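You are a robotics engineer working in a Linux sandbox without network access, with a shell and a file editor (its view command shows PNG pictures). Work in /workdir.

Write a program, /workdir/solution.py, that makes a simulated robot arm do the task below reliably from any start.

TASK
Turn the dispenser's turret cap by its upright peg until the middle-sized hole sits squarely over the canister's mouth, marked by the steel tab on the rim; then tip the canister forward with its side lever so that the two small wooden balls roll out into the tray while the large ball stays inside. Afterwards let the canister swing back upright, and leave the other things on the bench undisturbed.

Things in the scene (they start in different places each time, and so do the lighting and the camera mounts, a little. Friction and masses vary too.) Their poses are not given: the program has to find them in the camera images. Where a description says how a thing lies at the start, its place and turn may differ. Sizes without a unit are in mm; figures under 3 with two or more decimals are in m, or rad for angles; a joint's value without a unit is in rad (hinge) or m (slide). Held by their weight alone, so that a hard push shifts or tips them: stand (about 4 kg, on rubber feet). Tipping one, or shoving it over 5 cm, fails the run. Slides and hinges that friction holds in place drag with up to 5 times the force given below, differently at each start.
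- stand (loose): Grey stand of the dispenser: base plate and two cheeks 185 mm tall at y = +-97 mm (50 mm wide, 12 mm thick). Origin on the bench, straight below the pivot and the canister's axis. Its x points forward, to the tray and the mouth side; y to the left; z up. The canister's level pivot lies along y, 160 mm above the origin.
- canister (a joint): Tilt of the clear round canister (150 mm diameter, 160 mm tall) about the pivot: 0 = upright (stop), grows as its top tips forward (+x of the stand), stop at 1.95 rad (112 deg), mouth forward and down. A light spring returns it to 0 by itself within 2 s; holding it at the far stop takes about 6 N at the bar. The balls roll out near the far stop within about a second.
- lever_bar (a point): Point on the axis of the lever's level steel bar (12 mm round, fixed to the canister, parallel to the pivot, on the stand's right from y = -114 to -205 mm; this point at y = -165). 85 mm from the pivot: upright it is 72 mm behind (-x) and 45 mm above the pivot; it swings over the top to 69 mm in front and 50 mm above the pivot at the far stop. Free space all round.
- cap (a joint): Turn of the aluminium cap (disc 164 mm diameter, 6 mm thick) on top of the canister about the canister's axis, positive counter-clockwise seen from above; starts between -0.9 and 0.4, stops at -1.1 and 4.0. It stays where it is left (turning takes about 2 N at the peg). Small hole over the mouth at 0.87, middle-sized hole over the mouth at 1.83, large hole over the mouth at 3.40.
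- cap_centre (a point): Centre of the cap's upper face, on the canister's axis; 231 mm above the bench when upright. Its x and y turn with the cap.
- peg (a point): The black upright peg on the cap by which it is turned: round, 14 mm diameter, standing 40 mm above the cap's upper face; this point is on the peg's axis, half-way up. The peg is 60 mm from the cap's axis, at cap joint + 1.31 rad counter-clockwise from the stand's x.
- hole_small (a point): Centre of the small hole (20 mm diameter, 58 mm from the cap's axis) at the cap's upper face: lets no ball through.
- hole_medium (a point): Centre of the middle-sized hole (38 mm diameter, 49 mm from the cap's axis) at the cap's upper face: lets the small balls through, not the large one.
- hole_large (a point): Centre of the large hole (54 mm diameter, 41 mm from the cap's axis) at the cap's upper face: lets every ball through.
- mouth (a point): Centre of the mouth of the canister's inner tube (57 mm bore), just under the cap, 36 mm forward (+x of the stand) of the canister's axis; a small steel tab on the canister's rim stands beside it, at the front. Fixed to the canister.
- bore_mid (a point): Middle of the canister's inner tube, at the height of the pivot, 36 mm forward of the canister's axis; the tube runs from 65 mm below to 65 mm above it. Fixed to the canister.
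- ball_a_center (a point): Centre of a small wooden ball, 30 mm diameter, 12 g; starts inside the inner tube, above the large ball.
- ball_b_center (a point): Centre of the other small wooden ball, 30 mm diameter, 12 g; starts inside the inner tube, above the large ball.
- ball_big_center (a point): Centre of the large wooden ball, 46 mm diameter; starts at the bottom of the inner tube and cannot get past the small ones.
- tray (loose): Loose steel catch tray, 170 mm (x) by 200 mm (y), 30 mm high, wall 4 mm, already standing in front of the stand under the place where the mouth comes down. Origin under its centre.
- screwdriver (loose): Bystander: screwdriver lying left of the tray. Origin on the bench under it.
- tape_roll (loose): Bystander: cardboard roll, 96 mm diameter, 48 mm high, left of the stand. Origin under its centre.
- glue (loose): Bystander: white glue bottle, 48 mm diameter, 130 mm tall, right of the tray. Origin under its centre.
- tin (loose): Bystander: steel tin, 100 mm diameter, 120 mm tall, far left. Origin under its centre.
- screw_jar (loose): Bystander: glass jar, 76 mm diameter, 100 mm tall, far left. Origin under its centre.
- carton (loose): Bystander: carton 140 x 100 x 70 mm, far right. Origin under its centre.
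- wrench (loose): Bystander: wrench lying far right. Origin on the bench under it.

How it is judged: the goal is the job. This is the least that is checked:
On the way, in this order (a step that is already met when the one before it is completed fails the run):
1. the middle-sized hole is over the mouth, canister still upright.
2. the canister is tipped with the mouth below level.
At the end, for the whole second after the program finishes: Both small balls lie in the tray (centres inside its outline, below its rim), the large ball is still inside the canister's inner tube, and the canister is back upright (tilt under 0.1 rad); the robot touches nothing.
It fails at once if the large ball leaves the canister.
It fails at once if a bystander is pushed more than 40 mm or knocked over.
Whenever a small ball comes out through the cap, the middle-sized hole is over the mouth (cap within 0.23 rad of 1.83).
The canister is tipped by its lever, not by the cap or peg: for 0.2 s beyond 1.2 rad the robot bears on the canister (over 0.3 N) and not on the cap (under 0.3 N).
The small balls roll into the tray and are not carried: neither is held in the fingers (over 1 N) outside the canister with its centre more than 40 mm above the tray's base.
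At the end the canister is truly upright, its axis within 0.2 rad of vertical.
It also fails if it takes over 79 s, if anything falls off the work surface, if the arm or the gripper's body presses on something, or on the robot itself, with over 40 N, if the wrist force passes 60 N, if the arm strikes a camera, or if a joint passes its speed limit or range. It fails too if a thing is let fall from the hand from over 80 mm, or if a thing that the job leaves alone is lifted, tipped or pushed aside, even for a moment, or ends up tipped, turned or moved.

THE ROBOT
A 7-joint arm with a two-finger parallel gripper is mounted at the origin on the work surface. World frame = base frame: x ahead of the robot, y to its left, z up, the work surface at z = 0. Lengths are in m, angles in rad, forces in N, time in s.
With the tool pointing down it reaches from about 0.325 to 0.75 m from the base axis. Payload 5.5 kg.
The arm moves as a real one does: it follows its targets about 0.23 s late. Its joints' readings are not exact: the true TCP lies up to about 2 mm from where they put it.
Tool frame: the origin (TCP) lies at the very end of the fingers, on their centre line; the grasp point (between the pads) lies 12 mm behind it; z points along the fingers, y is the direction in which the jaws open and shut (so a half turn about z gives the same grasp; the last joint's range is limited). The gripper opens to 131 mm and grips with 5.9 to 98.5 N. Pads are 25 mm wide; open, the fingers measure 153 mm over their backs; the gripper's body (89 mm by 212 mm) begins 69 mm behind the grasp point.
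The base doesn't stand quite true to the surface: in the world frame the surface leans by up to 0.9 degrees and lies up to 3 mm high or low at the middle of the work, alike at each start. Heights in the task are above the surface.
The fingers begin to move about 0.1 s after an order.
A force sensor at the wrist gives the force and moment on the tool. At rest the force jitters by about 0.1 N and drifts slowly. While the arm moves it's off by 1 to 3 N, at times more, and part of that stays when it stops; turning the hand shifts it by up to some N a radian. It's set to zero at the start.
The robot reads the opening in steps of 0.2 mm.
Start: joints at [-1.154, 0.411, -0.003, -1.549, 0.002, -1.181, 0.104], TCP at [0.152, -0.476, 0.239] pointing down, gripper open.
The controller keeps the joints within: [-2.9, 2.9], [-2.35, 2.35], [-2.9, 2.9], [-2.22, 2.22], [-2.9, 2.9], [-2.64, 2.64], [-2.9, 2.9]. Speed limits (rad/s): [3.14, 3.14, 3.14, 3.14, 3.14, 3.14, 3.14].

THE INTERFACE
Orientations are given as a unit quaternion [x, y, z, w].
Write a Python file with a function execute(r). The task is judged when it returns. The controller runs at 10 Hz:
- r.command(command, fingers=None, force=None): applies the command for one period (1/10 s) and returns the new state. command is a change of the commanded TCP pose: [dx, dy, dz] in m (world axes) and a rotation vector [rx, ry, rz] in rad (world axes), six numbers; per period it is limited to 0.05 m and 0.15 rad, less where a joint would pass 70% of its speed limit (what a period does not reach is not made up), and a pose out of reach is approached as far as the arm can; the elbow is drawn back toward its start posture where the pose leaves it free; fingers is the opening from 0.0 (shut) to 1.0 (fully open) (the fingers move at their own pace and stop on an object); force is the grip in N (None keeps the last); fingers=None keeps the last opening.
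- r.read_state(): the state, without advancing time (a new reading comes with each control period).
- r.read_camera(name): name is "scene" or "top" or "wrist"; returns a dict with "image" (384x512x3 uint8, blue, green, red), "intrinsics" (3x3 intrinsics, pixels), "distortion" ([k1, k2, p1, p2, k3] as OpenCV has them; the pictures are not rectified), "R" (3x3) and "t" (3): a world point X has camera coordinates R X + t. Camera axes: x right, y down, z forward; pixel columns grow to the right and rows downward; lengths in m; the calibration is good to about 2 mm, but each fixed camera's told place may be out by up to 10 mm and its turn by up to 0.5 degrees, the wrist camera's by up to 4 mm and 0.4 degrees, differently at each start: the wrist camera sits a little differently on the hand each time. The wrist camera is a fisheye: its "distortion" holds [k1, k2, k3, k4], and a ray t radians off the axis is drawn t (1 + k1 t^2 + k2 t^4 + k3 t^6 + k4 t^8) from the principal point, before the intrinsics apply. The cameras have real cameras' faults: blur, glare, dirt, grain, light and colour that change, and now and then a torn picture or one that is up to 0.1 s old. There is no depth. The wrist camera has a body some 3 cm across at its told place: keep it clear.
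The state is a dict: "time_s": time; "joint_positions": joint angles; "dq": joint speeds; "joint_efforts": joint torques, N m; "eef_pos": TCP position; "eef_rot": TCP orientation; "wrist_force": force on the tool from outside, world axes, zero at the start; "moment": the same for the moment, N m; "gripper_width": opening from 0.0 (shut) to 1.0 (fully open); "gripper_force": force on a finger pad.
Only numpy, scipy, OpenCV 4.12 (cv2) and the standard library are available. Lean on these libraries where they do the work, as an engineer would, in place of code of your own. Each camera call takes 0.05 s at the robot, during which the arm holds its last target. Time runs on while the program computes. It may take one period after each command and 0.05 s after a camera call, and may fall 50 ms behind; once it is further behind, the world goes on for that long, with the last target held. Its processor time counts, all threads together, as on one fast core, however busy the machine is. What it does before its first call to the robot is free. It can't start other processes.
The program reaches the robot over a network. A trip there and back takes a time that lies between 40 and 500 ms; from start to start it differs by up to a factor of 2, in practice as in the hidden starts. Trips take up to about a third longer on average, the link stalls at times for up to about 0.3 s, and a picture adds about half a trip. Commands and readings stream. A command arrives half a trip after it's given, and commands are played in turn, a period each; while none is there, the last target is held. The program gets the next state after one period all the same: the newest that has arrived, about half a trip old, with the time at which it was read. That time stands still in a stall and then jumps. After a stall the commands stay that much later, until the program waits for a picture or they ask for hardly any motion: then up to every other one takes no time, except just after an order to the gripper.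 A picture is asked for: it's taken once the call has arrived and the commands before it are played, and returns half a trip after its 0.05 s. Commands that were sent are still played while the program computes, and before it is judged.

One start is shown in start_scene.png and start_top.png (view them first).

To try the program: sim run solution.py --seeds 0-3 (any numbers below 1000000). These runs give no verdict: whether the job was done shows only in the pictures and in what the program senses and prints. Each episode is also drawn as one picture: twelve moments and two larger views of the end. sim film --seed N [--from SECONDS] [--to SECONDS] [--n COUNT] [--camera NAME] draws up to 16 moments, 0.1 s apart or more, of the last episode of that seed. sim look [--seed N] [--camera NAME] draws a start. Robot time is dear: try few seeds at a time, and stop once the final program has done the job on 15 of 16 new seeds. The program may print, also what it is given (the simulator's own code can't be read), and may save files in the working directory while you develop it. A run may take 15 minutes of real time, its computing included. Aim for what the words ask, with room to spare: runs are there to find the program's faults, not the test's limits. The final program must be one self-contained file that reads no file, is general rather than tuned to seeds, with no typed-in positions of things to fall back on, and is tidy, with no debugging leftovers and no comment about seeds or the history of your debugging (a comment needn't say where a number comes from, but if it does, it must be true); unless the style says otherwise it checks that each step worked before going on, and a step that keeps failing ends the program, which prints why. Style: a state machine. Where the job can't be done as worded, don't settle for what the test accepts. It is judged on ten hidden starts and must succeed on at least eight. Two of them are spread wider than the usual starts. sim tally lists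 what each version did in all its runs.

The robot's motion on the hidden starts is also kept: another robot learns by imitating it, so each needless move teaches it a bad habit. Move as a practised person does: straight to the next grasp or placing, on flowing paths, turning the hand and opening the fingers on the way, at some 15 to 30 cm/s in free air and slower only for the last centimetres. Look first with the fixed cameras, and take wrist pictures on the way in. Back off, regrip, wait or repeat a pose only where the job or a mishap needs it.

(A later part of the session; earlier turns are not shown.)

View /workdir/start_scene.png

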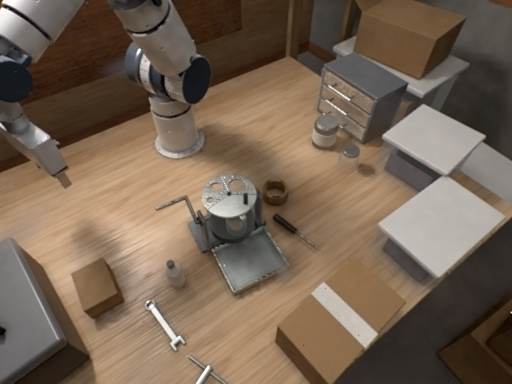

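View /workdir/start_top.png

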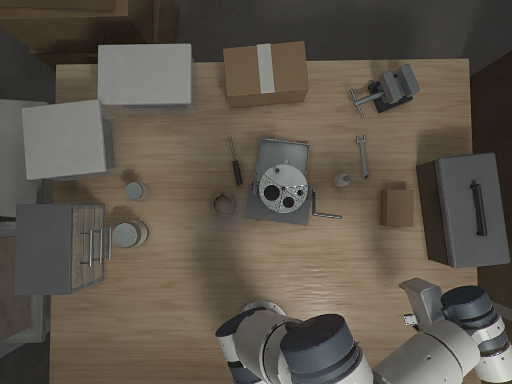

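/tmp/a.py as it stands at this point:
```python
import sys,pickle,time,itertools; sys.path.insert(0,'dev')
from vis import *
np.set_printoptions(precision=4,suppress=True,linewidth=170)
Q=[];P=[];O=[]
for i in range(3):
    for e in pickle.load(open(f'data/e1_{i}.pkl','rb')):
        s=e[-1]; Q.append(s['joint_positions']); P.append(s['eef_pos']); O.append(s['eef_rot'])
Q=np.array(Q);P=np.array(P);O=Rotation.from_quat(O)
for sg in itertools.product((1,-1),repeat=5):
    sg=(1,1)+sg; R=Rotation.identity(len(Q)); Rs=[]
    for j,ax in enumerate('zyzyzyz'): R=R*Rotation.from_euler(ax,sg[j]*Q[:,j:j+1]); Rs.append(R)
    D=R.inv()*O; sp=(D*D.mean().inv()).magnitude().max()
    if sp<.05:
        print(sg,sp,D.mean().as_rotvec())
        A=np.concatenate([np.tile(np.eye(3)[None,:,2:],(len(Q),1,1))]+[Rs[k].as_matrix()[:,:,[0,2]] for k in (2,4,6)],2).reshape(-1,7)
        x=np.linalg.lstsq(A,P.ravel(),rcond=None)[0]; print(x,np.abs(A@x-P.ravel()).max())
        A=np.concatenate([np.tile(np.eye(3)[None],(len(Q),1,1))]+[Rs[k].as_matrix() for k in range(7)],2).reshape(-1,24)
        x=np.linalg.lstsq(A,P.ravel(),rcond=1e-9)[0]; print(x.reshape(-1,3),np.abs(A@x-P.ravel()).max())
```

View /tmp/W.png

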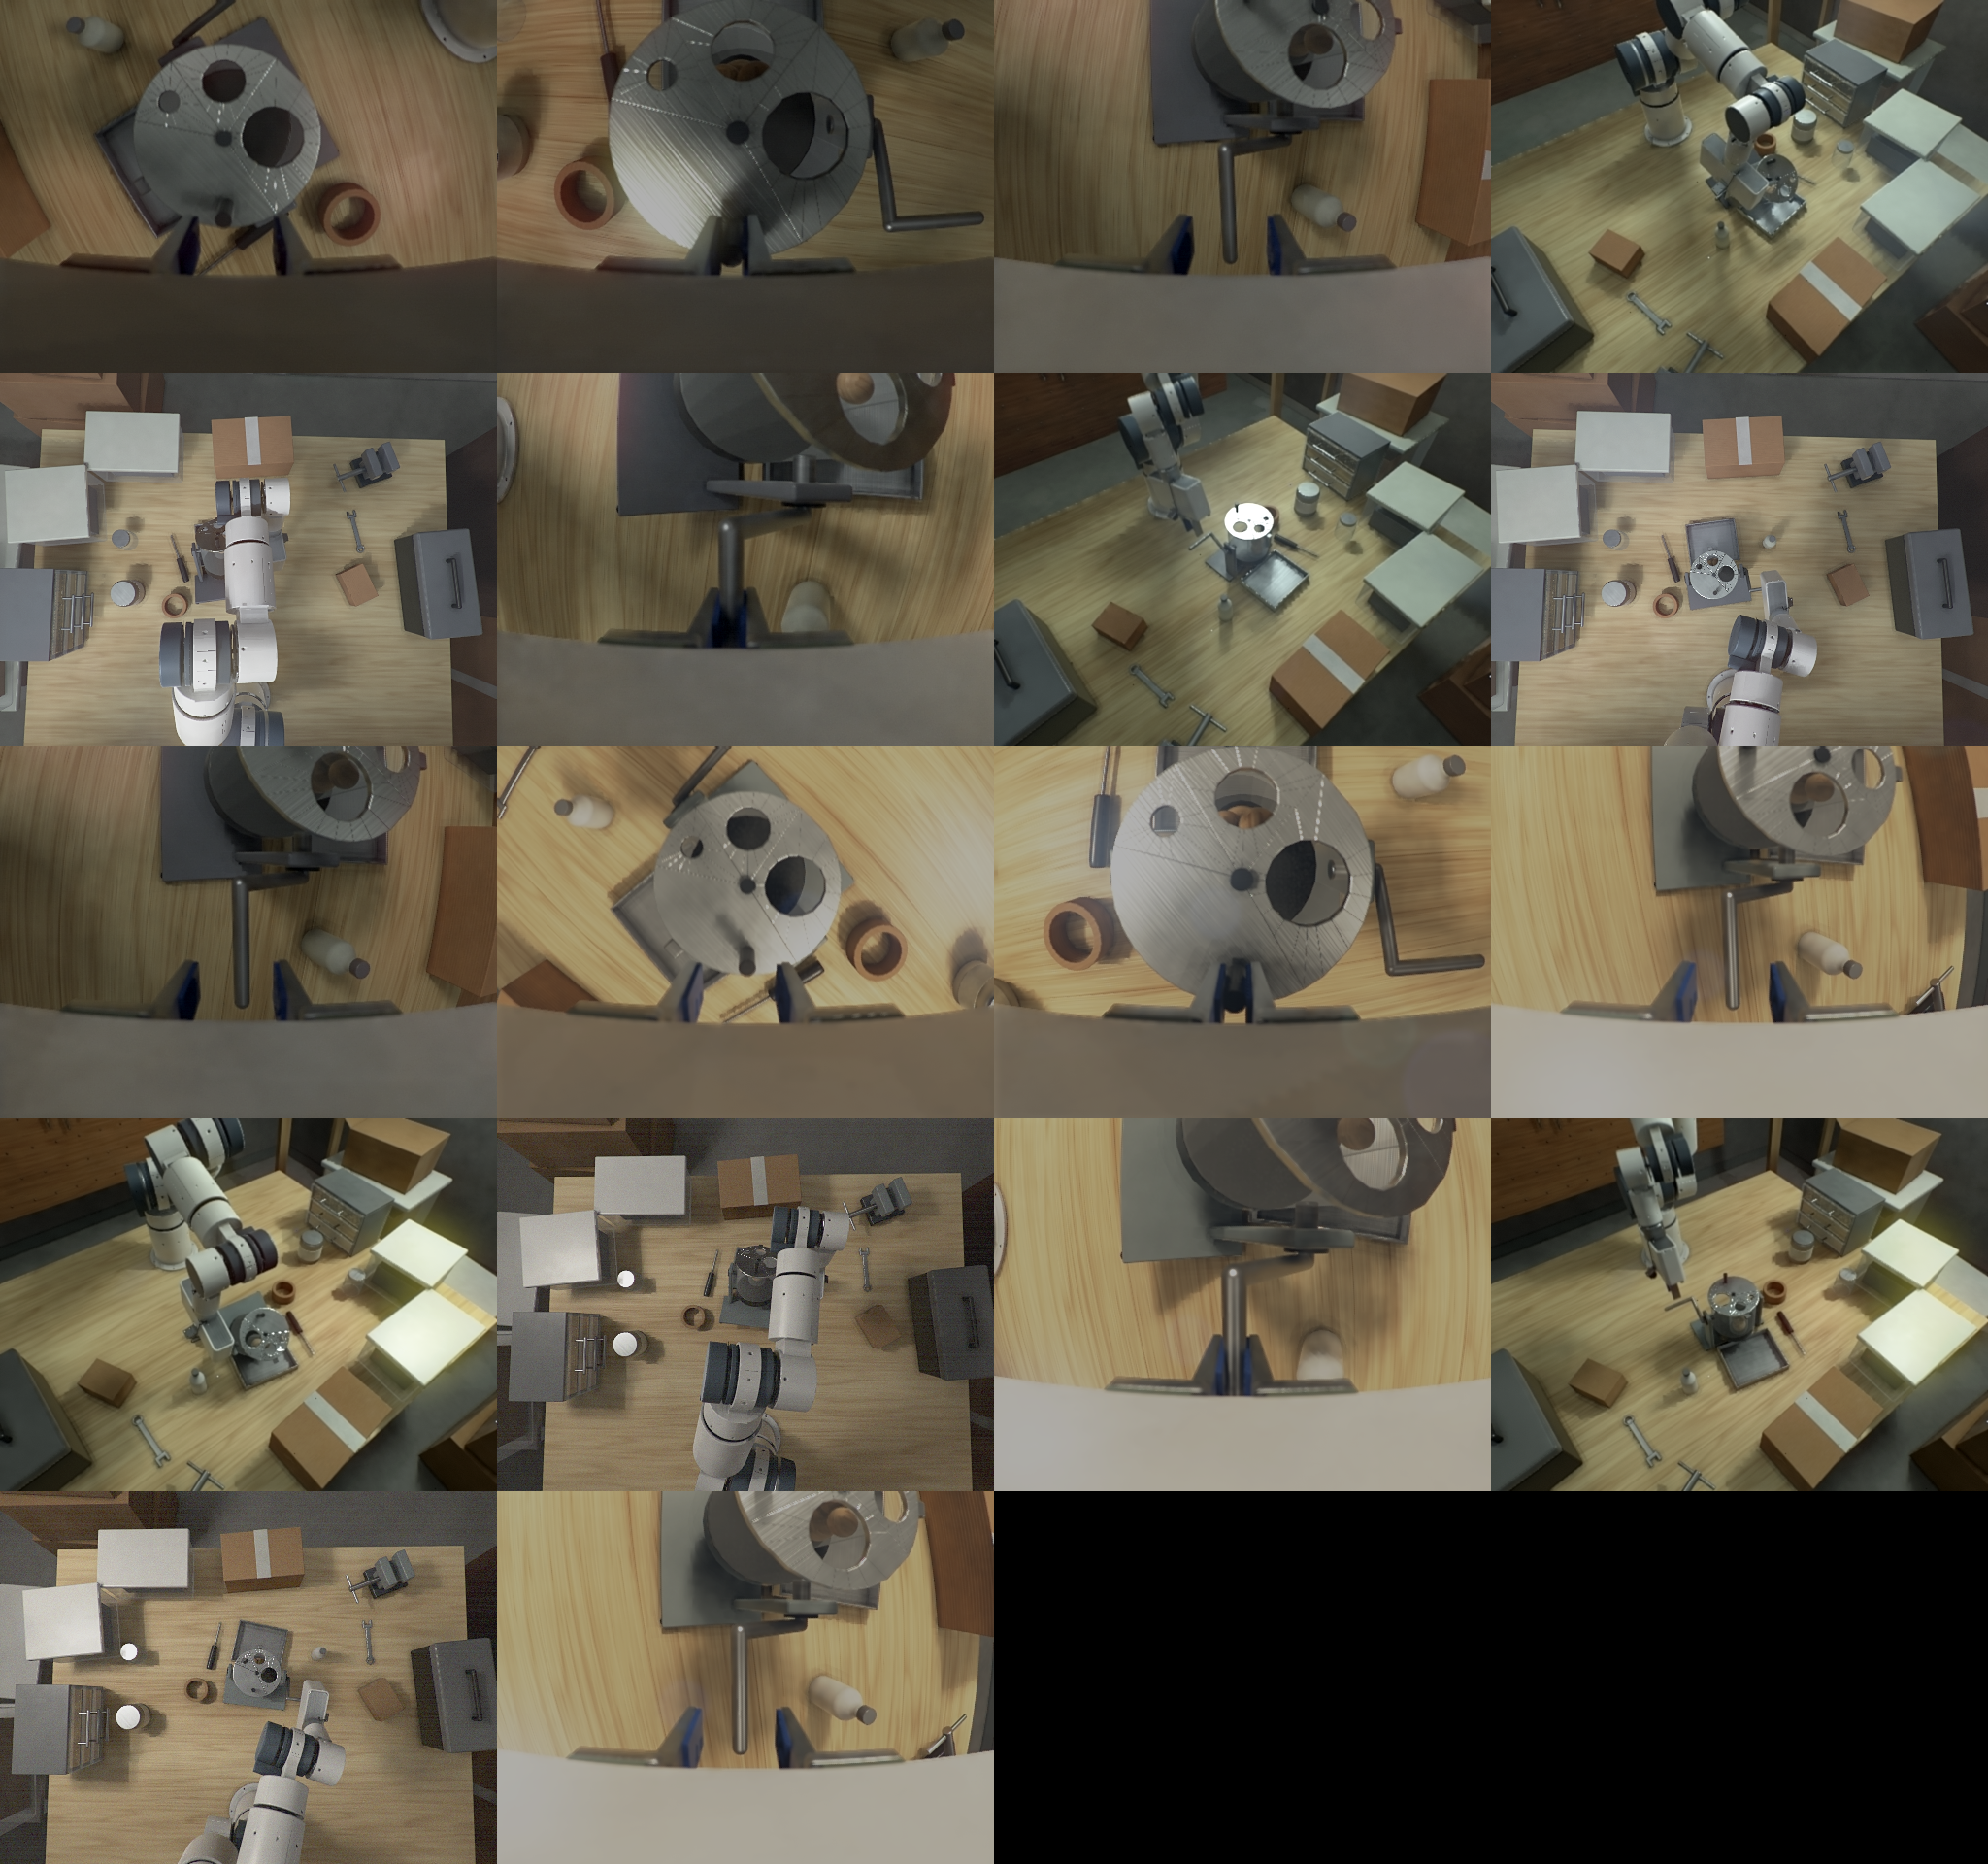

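```bash
cd /workdir; sim film --seed 2 --from 12 --to 18 --n 12 --camera wrist; sim film --seed 2 --from 12 --to 18 --n 12 --camera scene; cat > /tmp/a.py <<'E'
import pickle,cv2,numpy as np
I=[e[2]['image'] for e in pickle.load(open('data/v1_2.pkl','rb')) if e[0]=='cam']
cv2.imwrite('/tmp/W.png',np.hstack([cv2.resize(I[6][120:312,160:352],None,fx=4,fy=4,interpolation=cv2.INTER_CUBIC),cv2.resize(I[8],None,fx=2,fy=2)]))
E
python3 /tmp/a.py; ls -t pics | head -2
```

View /tmp/W.png

```text
picture: /workdir/pics/part_0_2.png
picture: /workdir/pics/part_1_2.png
part_1_2.png
part_0_2.png
```

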